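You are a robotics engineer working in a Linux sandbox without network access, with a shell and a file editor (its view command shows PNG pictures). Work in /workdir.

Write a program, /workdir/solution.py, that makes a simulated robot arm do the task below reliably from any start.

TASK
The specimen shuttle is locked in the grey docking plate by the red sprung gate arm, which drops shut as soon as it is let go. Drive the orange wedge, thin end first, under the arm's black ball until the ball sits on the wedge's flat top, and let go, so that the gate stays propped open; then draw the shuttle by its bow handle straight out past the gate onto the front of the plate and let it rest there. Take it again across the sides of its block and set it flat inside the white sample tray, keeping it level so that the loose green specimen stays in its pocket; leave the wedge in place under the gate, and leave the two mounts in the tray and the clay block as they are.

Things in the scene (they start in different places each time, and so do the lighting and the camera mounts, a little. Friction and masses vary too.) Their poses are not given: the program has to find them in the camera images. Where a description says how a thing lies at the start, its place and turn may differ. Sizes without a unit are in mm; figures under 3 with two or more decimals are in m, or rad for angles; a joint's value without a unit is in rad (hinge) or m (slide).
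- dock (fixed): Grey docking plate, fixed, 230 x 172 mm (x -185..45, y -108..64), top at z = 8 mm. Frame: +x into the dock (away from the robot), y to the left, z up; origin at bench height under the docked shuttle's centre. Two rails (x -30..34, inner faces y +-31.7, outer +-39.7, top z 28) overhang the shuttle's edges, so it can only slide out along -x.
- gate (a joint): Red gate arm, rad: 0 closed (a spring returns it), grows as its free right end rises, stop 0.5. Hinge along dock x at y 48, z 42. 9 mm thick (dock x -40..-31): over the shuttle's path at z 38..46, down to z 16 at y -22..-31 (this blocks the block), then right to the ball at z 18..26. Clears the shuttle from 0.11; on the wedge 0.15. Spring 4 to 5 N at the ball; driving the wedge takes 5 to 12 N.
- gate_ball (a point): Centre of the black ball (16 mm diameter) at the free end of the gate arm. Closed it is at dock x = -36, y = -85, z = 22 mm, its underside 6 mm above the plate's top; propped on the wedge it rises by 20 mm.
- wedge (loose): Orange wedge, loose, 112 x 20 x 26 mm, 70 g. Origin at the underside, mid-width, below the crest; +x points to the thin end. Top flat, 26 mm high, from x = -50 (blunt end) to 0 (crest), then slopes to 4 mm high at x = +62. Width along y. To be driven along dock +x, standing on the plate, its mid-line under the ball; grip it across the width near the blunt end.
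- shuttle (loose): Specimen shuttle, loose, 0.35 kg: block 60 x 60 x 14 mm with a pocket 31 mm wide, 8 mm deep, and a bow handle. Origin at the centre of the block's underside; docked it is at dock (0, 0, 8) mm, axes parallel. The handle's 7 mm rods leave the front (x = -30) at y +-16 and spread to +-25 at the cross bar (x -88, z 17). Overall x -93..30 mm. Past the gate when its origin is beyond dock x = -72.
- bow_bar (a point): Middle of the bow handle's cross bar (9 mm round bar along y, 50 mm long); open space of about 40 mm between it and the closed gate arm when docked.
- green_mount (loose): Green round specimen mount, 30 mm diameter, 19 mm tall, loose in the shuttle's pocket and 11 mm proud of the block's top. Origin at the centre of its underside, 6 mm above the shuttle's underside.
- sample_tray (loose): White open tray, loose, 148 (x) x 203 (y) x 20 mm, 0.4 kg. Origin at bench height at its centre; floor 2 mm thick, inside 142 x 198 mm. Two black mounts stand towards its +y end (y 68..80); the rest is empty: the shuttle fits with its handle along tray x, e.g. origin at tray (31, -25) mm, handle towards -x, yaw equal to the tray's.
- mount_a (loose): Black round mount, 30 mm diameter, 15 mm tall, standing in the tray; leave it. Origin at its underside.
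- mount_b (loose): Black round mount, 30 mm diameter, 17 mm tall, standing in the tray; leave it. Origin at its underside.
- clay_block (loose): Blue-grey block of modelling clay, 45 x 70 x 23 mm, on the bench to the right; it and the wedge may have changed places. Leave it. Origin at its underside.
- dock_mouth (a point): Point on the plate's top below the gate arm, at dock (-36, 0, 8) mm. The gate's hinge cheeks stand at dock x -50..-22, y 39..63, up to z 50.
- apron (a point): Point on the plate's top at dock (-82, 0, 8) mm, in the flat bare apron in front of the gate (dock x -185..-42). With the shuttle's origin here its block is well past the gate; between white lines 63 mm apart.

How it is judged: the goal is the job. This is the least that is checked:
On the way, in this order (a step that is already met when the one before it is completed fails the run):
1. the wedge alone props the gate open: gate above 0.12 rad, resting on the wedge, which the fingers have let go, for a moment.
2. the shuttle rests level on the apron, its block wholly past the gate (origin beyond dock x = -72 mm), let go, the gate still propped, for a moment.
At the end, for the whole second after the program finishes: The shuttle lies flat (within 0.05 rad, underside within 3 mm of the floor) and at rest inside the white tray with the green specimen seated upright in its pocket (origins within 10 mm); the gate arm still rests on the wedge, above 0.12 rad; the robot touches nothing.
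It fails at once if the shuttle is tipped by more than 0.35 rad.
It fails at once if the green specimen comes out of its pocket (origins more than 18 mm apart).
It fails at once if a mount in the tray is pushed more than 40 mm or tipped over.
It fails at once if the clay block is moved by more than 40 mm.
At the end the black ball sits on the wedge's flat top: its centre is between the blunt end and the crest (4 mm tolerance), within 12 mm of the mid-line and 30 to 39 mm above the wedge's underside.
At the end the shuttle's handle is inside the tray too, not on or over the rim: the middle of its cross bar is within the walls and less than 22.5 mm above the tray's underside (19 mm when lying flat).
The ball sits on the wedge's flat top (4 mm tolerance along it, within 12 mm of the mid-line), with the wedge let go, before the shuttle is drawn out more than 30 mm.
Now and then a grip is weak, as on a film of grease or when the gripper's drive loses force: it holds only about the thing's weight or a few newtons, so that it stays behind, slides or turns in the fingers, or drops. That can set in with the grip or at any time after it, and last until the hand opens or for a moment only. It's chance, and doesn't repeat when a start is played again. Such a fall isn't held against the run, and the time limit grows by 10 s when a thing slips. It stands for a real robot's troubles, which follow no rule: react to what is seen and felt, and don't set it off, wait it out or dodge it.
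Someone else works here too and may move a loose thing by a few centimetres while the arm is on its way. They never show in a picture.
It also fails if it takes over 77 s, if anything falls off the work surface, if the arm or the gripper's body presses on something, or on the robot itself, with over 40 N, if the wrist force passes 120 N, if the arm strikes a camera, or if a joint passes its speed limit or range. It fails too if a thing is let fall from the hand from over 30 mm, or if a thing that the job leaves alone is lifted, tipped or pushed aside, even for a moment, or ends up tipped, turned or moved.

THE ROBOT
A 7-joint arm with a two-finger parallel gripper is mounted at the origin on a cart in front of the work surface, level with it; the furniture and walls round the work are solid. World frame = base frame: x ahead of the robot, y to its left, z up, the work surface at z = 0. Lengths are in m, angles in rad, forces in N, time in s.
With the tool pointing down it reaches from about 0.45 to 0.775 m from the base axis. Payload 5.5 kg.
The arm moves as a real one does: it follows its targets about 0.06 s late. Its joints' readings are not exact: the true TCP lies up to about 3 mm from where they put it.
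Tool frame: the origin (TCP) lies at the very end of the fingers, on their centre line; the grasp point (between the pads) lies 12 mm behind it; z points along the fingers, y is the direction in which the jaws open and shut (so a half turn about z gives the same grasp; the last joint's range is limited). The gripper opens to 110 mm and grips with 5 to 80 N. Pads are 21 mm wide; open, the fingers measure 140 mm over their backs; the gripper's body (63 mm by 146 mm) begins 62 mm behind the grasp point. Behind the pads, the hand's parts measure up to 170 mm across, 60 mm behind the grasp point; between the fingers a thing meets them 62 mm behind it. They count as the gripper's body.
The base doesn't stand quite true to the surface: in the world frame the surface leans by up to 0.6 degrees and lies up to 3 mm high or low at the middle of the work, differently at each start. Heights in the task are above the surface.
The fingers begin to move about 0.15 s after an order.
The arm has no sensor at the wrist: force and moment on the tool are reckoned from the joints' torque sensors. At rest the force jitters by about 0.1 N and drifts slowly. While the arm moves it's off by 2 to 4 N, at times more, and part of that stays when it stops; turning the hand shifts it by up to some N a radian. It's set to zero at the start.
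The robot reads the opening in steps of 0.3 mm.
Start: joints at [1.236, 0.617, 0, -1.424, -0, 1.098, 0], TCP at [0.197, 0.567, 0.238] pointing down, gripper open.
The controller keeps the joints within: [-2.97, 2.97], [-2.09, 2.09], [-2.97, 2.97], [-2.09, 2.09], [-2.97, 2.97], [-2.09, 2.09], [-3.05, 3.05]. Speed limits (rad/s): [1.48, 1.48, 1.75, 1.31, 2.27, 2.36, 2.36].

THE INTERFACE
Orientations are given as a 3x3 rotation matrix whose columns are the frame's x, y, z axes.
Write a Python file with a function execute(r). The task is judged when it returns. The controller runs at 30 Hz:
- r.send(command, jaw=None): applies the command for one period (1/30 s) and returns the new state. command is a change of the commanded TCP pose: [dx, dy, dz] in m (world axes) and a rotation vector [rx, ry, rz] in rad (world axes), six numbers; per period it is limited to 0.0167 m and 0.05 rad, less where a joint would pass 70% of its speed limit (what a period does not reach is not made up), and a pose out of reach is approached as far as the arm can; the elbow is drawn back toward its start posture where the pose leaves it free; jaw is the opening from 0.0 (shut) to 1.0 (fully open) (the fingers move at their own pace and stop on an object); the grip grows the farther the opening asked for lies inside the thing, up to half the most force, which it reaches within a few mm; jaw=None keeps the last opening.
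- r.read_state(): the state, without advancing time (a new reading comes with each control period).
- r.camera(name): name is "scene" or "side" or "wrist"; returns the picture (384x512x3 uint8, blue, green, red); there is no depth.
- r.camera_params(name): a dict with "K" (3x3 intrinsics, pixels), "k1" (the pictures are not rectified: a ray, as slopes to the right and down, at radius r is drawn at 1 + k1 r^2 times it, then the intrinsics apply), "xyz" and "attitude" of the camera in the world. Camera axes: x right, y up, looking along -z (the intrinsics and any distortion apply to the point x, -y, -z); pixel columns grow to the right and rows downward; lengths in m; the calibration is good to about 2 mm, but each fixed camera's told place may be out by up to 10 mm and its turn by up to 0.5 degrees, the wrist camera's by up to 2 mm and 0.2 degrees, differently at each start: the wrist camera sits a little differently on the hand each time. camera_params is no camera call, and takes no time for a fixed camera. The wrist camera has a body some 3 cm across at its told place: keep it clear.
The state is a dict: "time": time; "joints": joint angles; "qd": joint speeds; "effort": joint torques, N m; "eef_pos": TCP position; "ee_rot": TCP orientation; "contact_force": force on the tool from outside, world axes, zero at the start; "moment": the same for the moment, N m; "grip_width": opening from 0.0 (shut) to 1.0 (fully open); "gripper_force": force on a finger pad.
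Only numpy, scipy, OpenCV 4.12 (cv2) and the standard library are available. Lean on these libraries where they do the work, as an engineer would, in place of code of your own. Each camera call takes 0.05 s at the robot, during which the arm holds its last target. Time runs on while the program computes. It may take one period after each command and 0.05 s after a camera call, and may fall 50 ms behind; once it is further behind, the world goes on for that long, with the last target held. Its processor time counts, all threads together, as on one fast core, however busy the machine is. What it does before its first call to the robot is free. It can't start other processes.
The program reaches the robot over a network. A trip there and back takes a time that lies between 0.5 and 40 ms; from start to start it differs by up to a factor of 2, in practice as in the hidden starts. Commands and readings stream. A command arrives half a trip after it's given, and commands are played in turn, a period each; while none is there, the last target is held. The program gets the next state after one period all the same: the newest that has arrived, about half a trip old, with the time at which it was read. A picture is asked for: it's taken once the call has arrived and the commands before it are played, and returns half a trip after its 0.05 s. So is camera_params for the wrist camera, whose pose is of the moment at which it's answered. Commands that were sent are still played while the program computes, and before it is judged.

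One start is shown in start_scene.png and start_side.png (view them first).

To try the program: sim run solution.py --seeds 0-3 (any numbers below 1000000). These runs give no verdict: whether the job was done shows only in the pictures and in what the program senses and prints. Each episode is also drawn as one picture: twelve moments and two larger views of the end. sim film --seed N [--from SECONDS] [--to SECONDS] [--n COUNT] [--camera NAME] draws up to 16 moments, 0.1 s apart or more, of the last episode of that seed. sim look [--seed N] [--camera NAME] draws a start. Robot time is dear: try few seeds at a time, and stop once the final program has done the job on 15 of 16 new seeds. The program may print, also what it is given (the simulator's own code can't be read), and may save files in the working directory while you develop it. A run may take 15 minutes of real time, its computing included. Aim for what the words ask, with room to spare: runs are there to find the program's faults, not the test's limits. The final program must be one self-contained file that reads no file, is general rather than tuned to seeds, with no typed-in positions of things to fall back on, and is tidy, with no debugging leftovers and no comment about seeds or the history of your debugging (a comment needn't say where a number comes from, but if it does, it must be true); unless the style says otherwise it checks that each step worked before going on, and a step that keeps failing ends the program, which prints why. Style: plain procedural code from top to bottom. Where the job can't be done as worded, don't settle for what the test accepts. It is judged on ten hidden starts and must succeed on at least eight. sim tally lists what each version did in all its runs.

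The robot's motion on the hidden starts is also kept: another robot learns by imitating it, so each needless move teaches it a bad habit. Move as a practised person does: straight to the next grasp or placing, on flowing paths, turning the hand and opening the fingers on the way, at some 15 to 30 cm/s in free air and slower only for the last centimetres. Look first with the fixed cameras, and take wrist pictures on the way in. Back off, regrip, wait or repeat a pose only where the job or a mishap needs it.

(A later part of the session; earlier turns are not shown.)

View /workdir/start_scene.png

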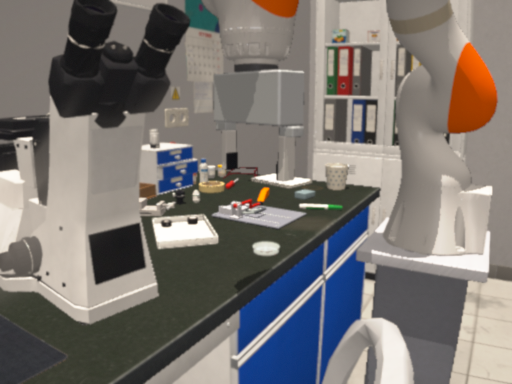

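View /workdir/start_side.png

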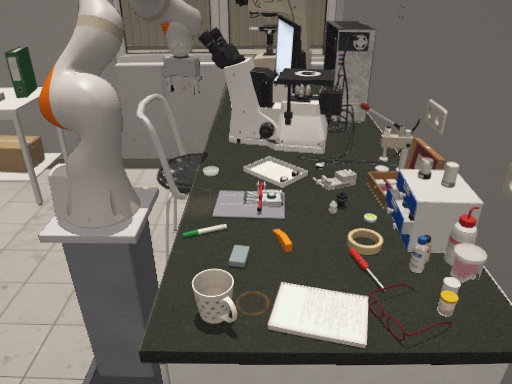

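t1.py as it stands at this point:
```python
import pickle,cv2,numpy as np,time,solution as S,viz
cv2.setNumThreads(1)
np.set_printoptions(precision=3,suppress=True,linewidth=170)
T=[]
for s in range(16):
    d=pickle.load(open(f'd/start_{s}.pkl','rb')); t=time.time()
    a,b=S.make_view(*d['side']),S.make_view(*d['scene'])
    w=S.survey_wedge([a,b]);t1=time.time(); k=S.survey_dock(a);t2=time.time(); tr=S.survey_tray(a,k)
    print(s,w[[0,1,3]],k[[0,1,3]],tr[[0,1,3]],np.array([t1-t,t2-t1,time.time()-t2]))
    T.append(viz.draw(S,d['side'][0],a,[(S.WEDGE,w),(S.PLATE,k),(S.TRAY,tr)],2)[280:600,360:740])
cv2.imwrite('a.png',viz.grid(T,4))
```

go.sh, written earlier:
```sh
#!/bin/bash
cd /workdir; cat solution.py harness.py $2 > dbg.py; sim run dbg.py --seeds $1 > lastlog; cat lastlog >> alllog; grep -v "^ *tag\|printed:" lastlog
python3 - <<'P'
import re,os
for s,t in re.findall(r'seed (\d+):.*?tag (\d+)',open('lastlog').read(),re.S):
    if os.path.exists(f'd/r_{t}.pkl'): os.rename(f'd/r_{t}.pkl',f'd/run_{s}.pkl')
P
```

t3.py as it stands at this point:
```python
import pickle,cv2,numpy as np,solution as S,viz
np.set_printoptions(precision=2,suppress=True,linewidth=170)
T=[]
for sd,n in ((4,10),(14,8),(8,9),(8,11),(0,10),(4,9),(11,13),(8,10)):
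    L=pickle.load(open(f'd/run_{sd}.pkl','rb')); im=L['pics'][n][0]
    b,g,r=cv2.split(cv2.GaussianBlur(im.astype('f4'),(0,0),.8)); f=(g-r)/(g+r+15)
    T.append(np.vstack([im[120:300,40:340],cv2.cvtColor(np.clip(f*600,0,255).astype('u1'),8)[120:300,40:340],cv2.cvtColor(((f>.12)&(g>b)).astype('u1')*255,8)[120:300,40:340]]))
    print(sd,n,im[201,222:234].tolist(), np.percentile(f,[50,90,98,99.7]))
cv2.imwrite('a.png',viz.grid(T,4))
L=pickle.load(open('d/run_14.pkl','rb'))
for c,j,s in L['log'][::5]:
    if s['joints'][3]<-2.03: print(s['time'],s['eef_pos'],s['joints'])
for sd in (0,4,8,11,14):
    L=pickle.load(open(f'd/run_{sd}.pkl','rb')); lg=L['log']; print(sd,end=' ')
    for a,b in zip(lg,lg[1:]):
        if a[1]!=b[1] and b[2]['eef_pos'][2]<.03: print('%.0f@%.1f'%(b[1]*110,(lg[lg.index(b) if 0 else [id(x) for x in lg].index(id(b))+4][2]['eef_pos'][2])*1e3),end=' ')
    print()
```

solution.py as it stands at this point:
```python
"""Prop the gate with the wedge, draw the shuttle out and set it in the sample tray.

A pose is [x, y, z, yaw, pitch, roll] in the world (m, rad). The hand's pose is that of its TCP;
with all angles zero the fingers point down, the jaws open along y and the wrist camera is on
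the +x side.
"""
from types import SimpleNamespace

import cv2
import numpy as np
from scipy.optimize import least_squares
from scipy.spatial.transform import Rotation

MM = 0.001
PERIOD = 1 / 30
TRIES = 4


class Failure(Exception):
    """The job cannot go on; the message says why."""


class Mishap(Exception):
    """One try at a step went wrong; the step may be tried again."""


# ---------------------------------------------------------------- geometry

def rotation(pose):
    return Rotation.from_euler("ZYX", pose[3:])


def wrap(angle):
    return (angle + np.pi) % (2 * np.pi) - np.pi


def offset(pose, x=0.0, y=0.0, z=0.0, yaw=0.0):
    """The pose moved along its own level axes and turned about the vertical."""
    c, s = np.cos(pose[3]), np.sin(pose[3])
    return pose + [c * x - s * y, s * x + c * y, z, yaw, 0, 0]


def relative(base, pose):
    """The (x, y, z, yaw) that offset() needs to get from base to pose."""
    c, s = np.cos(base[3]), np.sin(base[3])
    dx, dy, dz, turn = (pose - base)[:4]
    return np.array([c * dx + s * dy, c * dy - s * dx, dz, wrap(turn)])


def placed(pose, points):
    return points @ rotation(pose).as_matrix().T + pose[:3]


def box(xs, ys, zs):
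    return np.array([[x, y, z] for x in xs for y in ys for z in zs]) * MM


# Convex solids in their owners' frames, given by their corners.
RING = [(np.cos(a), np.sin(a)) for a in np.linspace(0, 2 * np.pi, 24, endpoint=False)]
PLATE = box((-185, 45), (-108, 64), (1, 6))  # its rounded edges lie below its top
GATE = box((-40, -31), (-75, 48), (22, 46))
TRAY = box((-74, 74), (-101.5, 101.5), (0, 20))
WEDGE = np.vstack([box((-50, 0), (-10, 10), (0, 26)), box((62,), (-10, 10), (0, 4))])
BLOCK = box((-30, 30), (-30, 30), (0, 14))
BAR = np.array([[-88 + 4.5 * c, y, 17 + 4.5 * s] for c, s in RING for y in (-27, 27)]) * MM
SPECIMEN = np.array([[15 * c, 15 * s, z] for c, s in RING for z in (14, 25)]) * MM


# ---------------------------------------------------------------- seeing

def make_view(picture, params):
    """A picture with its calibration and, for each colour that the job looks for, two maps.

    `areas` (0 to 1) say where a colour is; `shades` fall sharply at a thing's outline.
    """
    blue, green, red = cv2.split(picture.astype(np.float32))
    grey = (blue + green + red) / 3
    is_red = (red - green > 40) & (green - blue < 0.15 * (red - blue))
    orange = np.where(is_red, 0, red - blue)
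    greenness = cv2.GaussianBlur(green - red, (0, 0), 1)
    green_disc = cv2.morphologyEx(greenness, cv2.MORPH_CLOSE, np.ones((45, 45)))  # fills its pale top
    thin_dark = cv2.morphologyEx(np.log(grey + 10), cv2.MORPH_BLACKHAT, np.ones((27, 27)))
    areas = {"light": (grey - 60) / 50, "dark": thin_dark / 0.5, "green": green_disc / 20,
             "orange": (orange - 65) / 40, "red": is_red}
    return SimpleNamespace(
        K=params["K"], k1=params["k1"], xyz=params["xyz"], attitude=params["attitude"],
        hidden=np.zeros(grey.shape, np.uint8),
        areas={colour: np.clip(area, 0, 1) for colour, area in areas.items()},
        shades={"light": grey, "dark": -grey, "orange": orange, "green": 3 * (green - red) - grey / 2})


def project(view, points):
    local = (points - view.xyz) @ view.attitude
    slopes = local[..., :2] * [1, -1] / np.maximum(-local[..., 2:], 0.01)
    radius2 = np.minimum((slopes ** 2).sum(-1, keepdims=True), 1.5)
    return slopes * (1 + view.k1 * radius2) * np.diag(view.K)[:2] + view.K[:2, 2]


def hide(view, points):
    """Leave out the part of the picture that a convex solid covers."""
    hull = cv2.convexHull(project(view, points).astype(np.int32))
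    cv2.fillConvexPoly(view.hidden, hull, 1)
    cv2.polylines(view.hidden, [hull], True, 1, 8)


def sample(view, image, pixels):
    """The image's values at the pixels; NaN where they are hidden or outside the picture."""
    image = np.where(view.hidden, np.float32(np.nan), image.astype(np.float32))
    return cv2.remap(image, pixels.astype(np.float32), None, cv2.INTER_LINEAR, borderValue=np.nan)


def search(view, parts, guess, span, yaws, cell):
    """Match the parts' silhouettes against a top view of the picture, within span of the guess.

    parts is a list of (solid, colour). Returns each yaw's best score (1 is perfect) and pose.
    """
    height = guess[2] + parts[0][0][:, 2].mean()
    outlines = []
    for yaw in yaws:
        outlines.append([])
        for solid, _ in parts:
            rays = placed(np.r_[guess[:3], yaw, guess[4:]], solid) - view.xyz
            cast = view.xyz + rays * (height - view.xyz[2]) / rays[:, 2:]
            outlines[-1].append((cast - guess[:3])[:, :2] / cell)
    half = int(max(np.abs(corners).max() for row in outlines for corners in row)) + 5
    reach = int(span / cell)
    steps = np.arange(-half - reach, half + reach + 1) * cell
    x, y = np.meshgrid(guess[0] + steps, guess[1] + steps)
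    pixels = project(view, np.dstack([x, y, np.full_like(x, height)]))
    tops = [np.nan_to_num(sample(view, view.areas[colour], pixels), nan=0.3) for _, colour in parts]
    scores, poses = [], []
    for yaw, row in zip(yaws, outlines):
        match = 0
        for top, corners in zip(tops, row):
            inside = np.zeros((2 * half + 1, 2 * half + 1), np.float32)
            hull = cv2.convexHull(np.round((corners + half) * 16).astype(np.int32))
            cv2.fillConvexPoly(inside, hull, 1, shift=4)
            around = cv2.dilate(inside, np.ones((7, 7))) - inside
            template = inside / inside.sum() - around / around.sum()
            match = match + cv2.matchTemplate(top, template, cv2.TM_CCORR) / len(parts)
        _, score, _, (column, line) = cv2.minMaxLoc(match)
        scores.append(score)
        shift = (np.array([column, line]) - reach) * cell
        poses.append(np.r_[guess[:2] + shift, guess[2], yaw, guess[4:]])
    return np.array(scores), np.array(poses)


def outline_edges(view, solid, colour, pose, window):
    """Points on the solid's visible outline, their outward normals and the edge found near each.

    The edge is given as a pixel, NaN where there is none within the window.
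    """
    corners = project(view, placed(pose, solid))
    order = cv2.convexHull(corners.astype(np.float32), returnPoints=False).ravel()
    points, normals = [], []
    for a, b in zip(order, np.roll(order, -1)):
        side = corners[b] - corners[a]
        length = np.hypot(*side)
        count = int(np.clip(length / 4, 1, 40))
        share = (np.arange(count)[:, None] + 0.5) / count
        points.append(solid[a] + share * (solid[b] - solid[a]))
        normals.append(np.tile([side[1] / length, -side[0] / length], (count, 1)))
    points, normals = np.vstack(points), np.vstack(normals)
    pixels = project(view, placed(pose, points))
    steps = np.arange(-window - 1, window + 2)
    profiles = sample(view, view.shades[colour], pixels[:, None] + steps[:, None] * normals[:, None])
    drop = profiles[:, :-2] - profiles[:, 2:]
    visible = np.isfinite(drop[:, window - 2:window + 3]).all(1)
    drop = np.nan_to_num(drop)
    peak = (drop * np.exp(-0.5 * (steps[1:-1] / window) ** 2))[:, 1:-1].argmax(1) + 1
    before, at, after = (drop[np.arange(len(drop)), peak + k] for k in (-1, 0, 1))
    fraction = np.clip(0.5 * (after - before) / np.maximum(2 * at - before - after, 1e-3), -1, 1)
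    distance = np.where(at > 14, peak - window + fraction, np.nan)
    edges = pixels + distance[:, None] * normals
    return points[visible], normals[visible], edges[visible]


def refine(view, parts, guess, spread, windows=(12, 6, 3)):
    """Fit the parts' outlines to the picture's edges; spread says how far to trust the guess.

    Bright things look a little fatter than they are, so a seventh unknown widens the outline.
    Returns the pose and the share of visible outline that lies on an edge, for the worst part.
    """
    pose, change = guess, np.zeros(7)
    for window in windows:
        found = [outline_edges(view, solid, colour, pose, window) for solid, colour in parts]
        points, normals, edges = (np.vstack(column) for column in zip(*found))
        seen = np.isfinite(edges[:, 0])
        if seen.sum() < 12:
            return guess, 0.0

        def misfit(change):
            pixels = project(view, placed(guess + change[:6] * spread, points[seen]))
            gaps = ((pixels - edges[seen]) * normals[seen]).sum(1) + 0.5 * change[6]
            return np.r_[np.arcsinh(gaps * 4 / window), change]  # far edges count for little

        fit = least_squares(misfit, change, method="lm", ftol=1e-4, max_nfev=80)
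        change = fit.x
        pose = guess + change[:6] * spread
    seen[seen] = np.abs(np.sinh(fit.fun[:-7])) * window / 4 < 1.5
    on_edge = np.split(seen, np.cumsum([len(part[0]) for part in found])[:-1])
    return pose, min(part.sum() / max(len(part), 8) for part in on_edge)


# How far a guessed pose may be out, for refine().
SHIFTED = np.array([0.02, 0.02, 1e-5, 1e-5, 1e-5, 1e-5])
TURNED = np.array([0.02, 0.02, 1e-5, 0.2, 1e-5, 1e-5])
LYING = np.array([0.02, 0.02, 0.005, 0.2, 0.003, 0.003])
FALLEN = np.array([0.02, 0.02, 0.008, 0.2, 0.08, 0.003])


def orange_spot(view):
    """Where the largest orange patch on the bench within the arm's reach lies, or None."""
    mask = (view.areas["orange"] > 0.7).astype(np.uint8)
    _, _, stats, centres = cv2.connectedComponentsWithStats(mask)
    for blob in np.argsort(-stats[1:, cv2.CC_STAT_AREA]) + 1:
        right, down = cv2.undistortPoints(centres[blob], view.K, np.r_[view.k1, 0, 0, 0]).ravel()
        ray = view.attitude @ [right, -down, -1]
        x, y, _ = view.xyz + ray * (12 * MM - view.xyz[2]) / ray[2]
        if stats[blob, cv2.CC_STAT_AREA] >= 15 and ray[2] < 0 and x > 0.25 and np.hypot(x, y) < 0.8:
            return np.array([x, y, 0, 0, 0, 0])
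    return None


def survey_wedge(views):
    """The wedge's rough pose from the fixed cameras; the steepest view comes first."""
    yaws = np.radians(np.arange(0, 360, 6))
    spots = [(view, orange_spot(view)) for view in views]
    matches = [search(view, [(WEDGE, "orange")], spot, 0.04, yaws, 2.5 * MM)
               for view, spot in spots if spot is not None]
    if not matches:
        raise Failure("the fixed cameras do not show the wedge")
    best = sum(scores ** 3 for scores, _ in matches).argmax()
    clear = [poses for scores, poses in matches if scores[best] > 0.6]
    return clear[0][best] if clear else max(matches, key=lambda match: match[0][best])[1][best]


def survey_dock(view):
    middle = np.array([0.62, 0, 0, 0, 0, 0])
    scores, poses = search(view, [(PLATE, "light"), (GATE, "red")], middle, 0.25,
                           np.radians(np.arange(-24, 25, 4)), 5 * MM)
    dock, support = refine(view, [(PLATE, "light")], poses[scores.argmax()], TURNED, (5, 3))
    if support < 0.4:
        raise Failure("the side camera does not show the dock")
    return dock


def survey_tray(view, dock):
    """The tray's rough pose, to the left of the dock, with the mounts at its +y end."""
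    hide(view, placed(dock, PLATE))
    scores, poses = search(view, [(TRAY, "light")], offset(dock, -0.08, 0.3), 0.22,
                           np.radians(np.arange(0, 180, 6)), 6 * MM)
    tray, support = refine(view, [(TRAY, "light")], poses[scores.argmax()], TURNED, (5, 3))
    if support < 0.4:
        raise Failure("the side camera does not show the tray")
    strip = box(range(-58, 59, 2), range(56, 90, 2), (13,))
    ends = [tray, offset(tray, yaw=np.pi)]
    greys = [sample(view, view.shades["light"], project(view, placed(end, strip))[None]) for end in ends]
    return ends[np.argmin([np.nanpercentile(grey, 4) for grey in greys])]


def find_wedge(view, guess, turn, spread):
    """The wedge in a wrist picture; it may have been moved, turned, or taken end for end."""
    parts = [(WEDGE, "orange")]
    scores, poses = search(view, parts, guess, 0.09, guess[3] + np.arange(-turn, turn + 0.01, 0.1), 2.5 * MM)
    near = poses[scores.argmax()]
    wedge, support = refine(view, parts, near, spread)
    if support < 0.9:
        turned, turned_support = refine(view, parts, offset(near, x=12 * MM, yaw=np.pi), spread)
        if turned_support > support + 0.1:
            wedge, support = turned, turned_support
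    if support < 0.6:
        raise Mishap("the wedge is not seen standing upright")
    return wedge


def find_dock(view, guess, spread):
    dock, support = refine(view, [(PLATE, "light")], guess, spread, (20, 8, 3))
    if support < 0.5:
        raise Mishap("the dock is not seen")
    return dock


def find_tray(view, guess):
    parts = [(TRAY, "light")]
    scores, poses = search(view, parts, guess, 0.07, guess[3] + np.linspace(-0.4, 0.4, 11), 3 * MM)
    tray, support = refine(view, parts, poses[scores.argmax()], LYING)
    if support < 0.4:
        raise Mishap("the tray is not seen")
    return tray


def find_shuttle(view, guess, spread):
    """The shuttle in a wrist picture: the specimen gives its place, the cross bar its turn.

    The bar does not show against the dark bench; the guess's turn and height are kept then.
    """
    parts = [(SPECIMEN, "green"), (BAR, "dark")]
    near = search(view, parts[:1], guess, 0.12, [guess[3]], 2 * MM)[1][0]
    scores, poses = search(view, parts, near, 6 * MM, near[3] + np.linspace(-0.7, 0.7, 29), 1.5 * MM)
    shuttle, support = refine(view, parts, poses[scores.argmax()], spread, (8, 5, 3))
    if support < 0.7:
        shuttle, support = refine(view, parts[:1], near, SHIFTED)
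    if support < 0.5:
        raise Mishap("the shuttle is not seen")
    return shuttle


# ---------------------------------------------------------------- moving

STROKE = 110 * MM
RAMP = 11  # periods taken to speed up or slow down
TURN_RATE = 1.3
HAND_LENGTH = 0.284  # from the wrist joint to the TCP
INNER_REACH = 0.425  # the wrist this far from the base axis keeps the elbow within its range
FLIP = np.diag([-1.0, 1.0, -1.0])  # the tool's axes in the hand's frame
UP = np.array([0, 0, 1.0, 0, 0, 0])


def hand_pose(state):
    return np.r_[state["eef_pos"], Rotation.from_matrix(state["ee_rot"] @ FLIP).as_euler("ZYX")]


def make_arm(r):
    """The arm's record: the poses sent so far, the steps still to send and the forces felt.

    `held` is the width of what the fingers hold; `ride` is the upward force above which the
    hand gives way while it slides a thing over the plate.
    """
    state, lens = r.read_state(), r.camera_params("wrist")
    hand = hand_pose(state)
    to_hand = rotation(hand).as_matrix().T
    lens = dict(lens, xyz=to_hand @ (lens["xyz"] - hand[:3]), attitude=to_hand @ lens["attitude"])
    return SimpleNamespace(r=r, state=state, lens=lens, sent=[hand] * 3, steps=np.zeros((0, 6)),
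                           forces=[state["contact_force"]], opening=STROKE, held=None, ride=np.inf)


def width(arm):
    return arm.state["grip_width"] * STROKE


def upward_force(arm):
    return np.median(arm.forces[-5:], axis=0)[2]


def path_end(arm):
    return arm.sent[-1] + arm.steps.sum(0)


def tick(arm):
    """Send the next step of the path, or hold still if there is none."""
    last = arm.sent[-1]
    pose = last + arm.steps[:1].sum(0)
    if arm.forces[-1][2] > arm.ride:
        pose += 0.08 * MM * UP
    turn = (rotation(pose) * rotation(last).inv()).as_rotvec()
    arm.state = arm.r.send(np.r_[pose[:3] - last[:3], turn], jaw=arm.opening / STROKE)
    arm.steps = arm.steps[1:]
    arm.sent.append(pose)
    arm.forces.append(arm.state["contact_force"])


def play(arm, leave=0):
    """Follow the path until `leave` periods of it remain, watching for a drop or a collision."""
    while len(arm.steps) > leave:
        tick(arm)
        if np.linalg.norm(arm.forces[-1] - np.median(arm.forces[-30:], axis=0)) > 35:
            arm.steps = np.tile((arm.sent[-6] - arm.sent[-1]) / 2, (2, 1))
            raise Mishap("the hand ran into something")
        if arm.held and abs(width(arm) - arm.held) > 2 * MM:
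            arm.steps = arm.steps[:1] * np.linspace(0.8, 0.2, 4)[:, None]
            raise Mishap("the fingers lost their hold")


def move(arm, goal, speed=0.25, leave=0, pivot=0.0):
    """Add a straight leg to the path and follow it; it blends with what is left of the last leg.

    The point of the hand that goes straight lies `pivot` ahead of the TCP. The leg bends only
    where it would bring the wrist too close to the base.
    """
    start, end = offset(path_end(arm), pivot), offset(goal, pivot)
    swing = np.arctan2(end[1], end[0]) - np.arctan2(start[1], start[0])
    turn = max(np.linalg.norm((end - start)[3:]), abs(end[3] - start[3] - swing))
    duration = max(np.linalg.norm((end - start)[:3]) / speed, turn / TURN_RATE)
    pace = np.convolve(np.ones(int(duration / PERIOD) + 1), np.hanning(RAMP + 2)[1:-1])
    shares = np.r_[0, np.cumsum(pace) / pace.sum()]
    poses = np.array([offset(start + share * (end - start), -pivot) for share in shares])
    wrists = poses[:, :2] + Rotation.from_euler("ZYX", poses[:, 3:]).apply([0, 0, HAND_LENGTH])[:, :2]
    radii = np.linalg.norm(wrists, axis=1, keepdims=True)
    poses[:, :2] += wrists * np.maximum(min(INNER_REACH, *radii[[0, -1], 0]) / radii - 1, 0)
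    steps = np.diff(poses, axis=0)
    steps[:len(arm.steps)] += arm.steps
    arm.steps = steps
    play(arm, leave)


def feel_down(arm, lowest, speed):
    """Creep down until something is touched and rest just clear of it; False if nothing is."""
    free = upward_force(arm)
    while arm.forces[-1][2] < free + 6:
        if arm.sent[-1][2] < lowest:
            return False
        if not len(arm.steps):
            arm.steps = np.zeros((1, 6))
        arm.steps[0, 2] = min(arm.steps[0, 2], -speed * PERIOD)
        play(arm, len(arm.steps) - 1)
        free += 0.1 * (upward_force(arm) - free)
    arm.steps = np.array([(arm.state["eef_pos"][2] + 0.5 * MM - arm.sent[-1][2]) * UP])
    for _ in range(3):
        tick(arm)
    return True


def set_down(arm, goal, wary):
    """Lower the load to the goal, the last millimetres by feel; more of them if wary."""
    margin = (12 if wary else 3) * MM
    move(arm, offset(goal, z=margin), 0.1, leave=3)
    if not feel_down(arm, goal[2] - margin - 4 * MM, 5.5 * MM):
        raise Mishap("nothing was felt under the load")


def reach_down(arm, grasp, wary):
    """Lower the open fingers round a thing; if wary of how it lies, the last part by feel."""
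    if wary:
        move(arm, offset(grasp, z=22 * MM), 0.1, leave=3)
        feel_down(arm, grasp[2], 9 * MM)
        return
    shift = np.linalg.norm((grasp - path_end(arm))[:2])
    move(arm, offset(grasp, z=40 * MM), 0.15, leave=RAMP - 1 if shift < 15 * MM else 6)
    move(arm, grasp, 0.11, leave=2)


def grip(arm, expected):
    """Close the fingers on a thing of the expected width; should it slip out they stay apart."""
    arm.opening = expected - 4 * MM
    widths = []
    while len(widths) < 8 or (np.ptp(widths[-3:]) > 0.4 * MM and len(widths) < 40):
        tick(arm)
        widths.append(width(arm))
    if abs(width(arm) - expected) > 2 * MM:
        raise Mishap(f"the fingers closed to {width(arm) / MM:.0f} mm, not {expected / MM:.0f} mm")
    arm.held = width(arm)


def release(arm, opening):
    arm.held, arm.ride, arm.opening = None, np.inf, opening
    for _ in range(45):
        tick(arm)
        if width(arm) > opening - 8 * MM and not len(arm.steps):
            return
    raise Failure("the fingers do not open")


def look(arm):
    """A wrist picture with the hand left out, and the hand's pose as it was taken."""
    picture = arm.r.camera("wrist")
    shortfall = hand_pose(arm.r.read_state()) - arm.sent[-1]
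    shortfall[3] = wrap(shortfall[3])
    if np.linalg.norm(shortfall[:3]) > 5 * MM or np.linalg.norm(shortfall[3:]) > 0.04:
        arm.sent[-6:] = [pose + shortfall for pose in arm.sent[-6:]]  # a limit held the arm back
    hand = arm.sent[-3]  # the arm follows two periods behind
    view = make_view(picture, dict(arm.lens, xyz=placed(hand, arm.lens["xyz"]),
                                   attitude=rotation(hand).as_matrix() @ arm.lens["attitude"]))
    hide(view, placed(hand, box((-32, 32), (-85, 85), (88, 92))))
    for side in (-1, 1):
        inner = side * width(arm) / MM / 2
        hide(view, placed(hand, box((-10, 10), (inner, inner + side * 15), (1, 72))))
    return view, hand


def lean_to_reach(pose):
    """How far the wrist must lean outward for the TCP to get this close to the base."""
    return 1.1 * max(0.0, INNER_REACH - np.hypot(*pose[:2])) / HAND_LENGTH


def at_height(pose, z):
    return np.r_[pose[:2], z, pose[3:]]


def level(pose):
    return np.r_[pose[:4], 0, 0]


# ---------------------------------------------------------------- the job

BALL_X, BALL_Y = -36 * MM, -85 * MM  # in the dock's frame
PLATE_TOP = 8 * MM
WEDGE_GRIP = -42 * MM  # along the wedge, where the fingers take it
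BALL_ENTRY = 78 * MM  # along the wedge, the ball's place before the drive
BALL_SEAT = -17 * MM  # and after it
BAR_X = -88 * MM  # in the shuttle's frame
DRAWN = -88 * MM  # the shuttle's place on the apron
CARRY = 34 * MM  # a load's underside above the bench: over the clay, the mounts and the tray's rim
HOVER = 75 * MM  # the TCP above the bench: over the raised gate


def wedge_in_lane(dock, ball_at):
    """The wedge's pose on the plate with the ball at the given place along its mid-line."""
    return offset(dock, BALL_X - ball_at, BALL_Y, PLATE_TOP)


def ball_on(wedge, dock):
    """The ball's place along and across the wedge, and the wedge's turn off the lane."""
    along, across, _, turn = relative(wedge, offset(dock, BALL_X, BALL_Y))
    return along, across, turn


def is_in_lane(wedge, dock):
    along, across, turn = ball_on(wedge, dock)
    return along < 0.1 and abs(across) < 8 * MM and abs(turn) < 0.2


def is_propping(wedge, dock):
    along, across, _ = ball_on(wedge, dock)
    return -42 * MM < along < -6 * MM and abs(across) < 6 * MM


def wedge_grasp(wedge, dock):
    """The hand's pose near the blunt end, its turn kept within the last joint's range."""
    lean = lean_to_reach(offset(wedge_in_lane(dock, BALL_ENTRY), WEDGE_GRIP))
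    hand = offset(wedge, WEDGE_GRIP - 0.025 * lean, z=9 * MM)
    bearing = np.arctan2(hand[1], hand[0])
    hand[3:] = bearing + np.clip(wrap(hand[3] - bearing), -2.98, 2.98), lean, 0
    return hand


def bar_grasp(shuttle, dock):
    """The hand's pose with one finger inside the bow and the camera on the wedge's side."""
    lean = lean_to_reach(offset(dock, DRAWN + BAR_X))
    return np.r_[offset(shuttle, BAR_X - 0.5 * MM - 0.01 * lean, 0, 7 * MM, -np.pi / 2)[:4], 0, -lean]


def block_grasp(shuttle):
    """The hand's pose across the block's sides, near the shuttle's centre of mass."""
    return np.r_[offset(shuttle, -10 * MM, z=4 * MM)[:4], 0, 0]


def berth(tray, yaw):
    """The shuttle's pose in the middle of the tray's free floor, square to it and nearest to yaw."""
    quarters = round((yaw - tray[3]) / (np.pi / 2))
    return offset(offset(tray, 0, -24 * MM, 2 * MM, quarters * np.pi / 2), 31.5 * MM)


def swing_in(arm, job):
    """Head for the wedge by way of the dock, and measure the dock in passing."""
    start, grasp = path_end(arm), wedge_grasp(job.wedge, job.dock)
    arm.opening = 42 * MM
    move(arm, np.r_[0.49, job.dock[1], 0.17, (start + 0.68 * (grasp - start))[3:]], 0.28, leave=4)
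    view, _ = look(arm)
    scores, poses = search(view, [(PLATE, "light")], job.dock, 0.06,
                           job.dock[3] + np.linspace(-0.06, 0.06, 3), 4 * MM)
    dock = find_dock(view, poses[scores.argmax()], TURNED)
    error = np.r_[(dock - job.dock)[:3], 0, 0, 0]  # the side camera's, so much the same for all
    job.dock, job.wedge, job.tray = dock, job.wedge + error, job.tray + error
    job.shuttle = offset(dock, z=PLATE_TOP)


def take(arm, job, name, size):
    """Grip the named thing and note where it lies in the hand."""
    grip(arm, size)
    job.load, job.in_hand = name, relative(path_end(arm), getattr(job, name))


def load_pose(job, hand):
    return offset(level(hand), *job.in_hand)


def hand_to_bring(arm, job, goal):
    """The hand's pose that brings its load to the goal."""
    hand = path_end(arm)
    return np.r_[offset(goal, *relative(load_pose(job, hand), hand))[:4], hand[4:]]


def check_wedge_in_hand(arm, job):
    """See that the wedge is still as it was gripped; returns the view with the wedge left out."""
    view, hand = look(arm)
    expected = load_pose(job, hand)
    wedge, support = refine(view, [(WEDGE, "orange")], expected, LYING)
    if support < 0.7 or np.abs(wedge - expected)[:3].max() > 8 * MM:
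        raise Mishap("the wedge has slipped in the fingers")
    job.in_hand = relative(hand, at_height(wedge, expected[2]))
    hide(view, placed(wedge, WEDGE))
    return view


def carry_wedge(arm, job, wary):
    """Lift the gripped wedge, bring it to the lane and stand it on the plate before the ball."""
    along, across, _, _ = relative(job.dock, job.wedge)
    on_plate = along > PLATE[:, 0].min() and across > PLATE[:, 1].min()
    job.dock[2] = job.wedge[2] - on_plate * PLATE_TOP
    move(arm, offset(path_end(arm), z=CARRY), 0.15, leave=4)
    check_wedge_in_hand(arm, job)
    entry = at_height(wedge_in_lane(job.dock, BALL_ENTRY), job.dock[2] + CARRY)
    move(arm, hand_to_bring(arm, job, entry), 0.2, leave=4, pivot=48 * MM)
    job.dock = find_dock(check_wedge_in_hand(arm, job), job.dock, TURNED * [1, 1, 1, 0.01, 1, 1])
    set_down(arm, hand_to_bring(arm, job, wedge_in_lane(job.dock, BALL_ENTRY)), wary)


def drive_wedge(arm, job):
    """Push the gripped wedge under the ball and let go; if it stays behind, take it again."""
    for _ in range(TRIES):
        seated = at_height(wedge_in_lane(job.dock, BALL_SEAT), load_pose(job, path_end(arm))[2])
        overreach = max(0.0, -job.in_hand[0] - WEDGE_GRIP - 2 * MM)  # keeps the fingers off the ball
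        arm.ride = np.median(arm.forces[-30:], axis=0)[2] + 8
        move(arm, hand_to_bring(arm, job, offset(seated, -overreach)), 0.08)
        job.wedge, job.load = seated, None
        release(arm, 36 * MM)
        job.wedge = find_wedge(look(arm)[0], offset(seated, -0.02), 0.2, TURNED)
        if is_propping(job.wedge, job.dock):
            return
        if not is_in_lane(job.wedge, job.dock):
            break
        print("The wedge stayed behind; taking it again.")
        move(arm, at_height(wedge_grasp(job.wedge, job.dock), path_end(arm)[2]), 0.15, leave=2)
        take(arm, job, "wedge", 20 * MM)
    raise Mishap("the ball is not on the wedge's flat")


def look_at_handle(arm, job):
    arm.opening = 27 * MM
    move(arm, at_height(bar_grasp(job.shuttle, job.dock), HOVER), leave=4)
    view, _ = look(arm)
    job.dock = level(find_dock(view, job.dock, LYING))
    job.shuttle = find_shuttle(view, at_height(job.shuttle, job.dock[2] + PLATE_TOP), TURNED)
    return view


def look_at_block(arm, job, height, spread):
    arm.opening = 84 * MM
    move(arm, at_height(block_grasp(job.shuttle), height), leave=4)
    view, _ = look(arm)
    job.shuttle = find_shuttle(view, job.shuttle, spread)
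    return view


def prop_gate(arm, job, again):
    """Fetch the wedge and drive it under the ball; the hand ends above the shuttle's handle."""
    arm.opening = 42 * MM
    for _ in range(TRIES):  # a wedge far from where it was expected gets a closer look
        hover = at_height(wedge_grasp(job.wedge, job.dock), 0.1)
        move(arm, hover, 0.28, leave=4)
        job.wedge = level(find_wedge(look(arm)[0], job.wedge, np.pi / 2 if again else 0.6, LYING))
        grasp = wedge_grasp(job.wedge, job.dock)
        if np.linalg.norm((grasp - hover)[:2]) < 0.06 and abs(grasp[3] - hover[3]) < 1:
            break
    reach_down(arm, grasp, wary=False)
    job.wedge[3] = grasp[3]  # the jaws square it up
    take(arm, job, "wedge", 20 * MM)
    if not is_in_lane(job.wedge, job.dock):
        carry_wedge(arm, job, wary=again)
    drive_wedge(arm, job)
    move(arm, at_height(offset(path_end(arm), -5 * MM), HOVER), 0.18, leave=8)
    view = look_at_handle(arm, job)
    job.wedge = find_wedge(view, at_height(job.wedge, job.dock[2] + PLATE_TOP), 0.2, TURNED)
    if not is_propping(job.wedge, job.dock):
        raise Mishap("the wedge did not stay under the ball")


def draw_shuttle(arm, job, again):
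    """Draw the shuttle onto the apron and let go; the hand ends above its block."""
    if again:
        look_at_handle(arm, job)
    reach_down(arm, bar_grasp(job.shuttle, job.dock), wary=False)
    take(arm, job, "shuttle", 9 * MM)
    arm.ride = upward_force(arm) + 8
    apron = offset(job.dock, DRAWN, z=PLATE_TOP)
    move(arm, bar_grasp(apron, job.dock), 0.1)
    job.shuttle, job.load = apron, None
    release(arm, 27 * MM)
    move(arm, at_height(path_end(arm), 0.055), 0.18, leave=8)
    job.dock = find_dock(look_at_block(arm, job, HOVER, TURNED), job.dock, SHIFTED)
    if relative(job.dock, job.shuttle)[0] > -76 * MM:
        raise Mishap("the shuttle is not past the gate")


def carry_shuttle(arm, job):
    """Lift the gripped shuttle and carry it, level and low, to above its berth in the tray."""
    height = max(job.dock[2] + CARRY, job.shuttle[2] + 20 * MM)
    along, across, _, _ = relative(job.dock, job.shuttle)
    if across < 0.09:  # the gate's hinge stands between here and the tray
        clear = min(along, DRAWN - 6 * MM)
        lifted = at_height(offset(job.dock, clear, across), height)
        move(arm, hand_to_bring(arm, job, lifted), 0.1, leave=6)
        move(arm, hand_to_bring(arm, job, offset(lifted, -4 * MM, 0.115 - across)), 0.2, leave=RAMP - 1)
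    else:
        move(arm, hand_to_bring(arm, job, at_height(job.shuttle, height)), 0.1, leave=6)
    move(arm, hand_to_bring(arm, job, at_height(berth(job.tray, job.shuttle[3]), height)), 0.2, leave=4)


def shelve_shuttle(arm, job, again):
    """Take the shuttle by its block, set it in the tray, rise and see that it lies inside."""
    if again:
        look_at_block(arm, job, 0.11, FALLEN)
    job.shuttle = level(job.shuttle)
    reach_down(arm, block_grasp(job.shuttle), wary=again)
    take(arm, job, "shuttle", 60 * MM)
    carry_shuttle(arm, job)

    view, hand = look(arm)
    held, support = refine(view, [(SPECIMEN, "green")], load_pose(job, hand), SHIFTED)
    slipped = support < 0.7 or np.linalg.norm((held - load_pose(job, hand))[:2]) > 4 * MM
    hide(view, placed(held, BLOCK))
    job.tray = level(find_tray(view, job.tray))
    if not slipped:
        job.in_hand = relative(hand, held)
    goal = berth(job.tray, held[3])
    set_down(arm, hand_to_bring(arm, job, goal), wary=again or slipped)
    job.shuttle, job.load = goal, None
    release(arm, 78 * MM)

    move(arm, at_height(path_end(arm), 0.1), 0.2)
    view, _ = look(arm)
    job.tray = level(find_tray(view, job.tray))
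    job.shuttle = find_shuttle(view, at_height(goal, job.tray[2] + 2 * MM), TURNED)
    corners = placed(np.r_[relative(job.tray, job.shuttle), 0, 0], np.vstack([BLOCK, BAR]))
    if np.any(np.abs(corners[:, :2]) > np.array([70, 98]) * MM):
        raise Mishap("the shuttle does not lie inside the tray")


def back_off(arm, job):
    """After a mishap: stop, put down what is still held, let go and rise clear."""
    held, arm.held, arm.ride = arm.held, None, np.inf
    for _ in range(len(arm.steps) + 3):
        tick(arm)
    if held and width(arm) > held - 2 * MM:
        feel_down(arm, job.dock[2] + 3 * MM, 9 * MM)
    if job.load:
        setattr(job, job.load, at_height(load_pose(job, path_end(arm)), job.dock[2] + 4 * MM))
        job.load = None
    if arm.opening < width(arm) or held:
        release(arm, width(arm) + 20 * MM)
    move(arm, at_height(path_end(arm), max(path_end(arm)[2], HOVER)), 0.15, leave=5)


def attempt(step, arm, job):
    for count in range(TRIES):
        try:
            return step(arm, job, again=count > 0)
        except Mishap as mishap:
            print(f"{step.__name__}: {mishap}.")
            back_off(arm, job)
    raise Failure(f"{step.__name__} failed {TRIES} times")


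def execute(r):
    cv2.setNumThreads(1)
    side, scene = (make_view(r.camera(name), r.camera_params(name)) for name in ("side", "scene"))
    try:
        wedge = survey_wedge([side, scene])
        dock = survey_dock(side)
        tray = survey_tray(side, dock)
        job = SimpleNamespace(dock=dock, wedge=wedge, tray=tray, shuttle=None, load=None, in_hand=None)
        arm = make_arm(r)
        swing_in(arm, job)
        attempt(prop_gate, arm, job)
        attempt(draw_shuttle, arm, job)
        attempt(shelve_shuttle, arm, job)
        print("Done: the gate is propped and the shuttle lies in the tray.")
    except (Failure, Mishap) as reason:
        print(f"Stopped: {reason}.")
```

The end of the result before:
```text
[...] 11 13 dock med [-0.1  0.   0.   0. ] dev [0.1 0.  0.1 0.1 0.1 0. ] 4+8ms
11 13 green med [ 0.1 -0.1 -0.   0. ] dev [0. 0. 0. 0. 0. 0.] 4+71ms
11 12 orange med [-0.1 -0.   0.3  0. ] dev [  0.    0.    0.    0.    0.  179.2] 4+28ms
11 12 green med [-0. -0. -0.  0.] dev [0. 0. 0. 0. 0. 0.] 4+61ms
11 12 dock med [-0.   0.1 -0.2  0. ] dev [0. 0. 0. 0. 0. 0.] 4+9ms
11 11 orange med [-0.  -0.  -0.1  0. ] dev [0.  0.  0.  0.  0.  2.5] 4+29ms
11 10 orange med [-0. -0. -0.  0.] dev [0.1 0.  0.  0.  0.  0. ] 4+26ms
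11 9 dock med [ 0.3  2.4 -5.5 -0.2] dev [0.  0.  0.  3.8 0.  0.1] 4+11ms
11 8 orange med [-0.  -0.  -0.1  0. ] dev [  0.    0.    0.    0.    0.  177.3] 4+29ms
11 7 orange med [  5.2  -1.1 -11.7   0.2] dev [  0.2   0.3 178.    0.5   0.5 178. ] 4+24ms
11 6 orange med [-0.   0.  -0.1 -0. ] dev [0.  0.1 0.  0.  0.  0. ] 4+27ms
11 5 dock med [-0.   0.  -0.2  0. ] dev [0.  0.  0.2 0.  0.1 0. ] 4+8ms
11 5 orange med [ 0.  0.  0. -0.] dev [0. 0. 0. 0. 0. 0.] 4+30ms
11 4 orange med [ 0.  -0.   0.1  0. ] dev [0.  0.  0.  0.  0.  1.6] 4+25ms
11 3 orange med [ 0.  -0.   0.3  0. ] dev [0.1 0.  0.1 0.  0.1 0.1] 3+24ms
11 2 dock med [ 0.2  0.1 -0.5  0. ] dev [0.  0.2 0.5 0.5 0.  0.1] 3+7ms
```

```bash
cd /workdir; python3 - <<'E'
s=open('solution.py').read()
def rep(a,b):
    global s
    assert s.count(a)==1,(s.count(a),a); s=s.replace(a,b)
rep('''    seen[seen] = np.abs(np.sinh(fit.fun[:-7])) * window / 4 < 1.5
    on_edge = np.split(seen, np.cumsum([len(part[0]) for part in found])[:-1])
    return pose, min(part.sum() / max(len(part), 8) for part in on_edge)''','''    closeness = np.zeros(len(points))
    closeness[seen] = np.exp(-0.5 * fit.fun[:-7] ** 2)
    by_part = np.split(closeness, np.cumsum([len(part[0]) for part in found])[:-1])
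    return pose, min(part.sum() / max(len(part), 8) for part in by_part)''')
rep("Returns the pose and the share of visible outline that lies on an edge, for the worst part.","Returns the pose and how well the worst part's visible outline lies on edges, from 0 to 1.")
s=s.replace("TURNED, (5, 3))","TURNED, (6, 4, 3))")
rep("guess, 0.07, guess[3] + np.linspace(-0.4, 0.4, 11)","guess, 0.08, guess[3] + np.linspace(-0.4, 0.4, 11)")
rep("np.linspace(-0.7, 0.7, 29), 1.5 * MM)","np.linspace(-0.7, 0.7, 25), 2 * MM)")
open('solution.py','w').write(s)
E
cat > t5.py <<'E'
import sys,pickle,cv2,numpy as np,solution as S
np.set_printoptions(precision=1,suppress=True,linewidth=200)
for sd in sys.argv[1:]:
    L=pickle.load(open(f'd/run_{sd}.pkl','rb'))
    for m,hid,parts,g,pose,sup in L['fits'][2:]:
        v=S.make_view(*L['pics'][m][:2]); v.hidden=hid
        if parts[0][1]=='orange':
            a=S.refine(v,parts,pose,S.LYING); b=S.refine(v,parts,S.offset(pose,.012,yaw=np.pi),S.LYING)
            print(sd,m,'camz %.2f'%v.xyz[2],'%.3f %.3f'%(a[1],b[1]),'dz %.1f'%((b[0][2]-a[0][2])*1e3))
E
python3 t5.py 0 4 8 14 11; python3 t1.py | sed -n 8p
```

```text
0 3 camz 0.24 0.932 0.766 dz 12.2
0 4 camz 0.17 0.942 0.497 dz -2.6
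0 5 camz 0.18 0.933 0.599 dz -10.6
0 6 camz 0.16 0.898 0.547 dz -10.8
0 7 camz 0.21 0.914 0.662 dz -3.8
4 3 camz 0.24 0.970 0.689 dz 19.9
4 4 camz 0.18 0.961 0.580 dz -10.0
4 5 camz 0.23 0.930 0.678 dz 13.6
4 6 camz 0.18 0.933 0.574 dz -9.7
4 7 camz 0.18 0.921 0.551 dz -11.1
4 8 camz 0.16 0.904 0.449 dz -2.4
4 9 camz 0.21 0.883 0.583 dz -5.8
8 3 camz 0.24 0.937 0.600 dz 0.4
8 4 camz 0.17 0.962 0.461 dz -4.3
8 5 camz 0.17 0.944 0.542 dz -7.5
8 6 camz 0.22 0.950 0.566 dz -2.5
8 7 camz 0.15 0.949 0.509 dz -6.1
8 8 camz 0.21 0.909 0.673 dz -2.4
14 3 camz 0.24 0.948 0.571 dz 0.1
14 4 camz 0.18 0.943 0.565 dz -10.9
14 5 camz 0.18 0.961 0.561 dz -10.9
14 6 camz 0.16 0.916 0.480 dz -1.7
14 7 camz 0.21 0.911 0.565 dz -6.4
11 3 camz 0.24 0.981 0.665 dz 16.8
11 4 camz 0.17 0.965 0.563 dz -9.9
11 5 camz 0.19 0.948 0.513 dz -9.1
11 6 camz 0.23 0.934 0.665 dz 13.7
11 7 camz 0.15 0.810 0.753 dz -8.8
11 7 camz 0.15 0.748 0.806 dz 8.7
11 8 camz 0.15 0.902 0.574 dz -9.0
11 10 camz 0.24 0.925 0.653 dz 10.5
11 11 camz 0.15 0.891 0.432 dz -3.6
11 12 camz 0.21 0.907 0.645 dz 2.0
7 [ 0.526 -0.283  2.304] [ 0.629  0.06  -0.053] [0.513 0.341 0.632] [0.095 0.019 0.022]
```

```bash
cd /workdir; python3 - <<'E'
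s=open('solution.py').read()
def rep(a,b):
    global s
    assert s.count(a)==1,(s.count(a),a); s=s.replace(a,b)
i=s.index("def find_wedge"); j=s.index("def find_dock")
s=s[:i]+'''def find_wedge(view, guess, turn, spread, either_way=False):
    """The wedge in a wrist picture, near the guess and turned from it by up to `turn`."""
    parts = [(WEDGE, "orange")]
    scores, poses = search(view, parts, guess, 0.09, guess[3] + np.arange(-turn, turn + 0.01, 0.1), 2.5 * MM)
    wedge, support = refine(view, parts, poses[scores.argmax()], spread)
    if either_way and support < 0.85:  # from above its two ends look much alike
        other, other_support = refine(view, parts, offset(poses[scores.argmax()], 12 * MM, yaw=np.pi), spread)
        if other_support > support + 0.1:
            wedge, support = other, other_support
    if support < 0.55:
        raise Mishap("the wedge is not seen standing upright")
    return wedge


'''+s[j:]
rep('''        job.wedge = level(find_wedge(look(arm)[0], job.wedge, np.pi / 2 if again else 0.6, LYING))''','''        view, _ = look(arm)
        job.wedge = level(find_wedge(view, job.wedge, np.pi / 2 if again else 0.6, LYING, either_way=True))''')
rep("slipped = support < 0.7","slipped = support < 0.6")
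rep("    if support < 0.7:\n        shuttle","    if support < 0.65:\n        shuttle")
open('solution.py','w').write(s)
E
python3 - <<'E'
import pickle,cv2,numpy as np,sys
sys.path.insert(0,'/workdir')
import solution as S,viz
d=pickle.load(open('/workdir/d/start_7.pkl','rb')); a=S.make_view(*d['side']); k=S.survey_dock(a); t=S.survey_tray(a,k)
cv2.imwrite('/workdir/b.png',viz.draw(S,d['side'][0],a,[(S.TRAY,t)],7)[950:1400,1500:2300])
E
./go.sh 4; ./go.sh 14; ./go.sh 1-3; ./go.sh 7
```

View /workdir/b.png

```text
seed 4: ran (25.57 s, 0.43 s of it while the program computed)
  peaks (forces smoothed over 0.04 s; joint_speed as a share of its limit): {'wrist_N': 17.3, 'joint_speed': 0.48}
    Done: the gate is propped and the shuttle lies in the tray.
seed 4 drawn, picture: /workdir/pics/film_38_4.png
1 run
seed 14: ran (49.41 s, 0.48 s of it while the program computed)
  peaks (forces smoothed over 0.04 s; joint_speed as a share of its limit): {'wrist_N': 72.62, 'joint_speed': 0.52}
    shelve_shuttle: the tray is not seen.
    shelve_shuttle: the fingers lost their hold.
    shelve_shuttle: the hand ran into something.
    shelve_shuttle: the tray is not seen.
    Stopped: shelve_shuttle failed 4 times.
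seed 14 drawn, picture: /workdir/pics/film_39_14.png
1 run
seed 1: ran (24.62 s, 0.43 s of it while the program computed)
  peaks (forces smoothed over 0.04 s; joint_speed as a share of its limit): {'wrist_N': 12.97, 'joint_speed': 0.49}
    Done: the gate is propped and the shuttle lies in the tray.
seed 2: ran (23.93 s, 0.41 s of it while the program computed)
  peaks (forces smoothed over 0.04 s; joint_speed as a share of its limit): {'wrist_N': 17.96, 'joint_speed': 0.53}; upsets: ['wedge was moved 19 mm at 3.6 s']
    Done: the gate is propped and the shuttle lies in the tray.
seed 3: ran (25.52 s, 0.43 s of it while the program computed)
  peaks (forces smoothed over 0.04 s; joint_speed as a share of its limit): {'wrist_N': 22.22, 'joint_speed': 0.53}; upsets: ['wedge was moved 25 mm at 2.9 s']
    Done: the gate is propped and the shuttle lies in the tray.
seed 1 drawn, picture: /workdir/pics/film_42_1.png
seed 2 drawn, picture: /workdir/pics/film_42_2.png
seed 3 drawn, picture: /workdir/pics/film_42_3.png
3 run
seed 7: ran (25.12 s, 0.42 s of it while the program computed)
  peaks (forces smoothed over 0.04 s; joint_speed as a share of its limit): {'wrist_N': 24.82, 'joint_speed': 0.53}
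    Done: the gate is propped and the shuttle lies in the tray.
seed 7 drawn, picture: /workdir/pics/film_43_7.png
1 run
```

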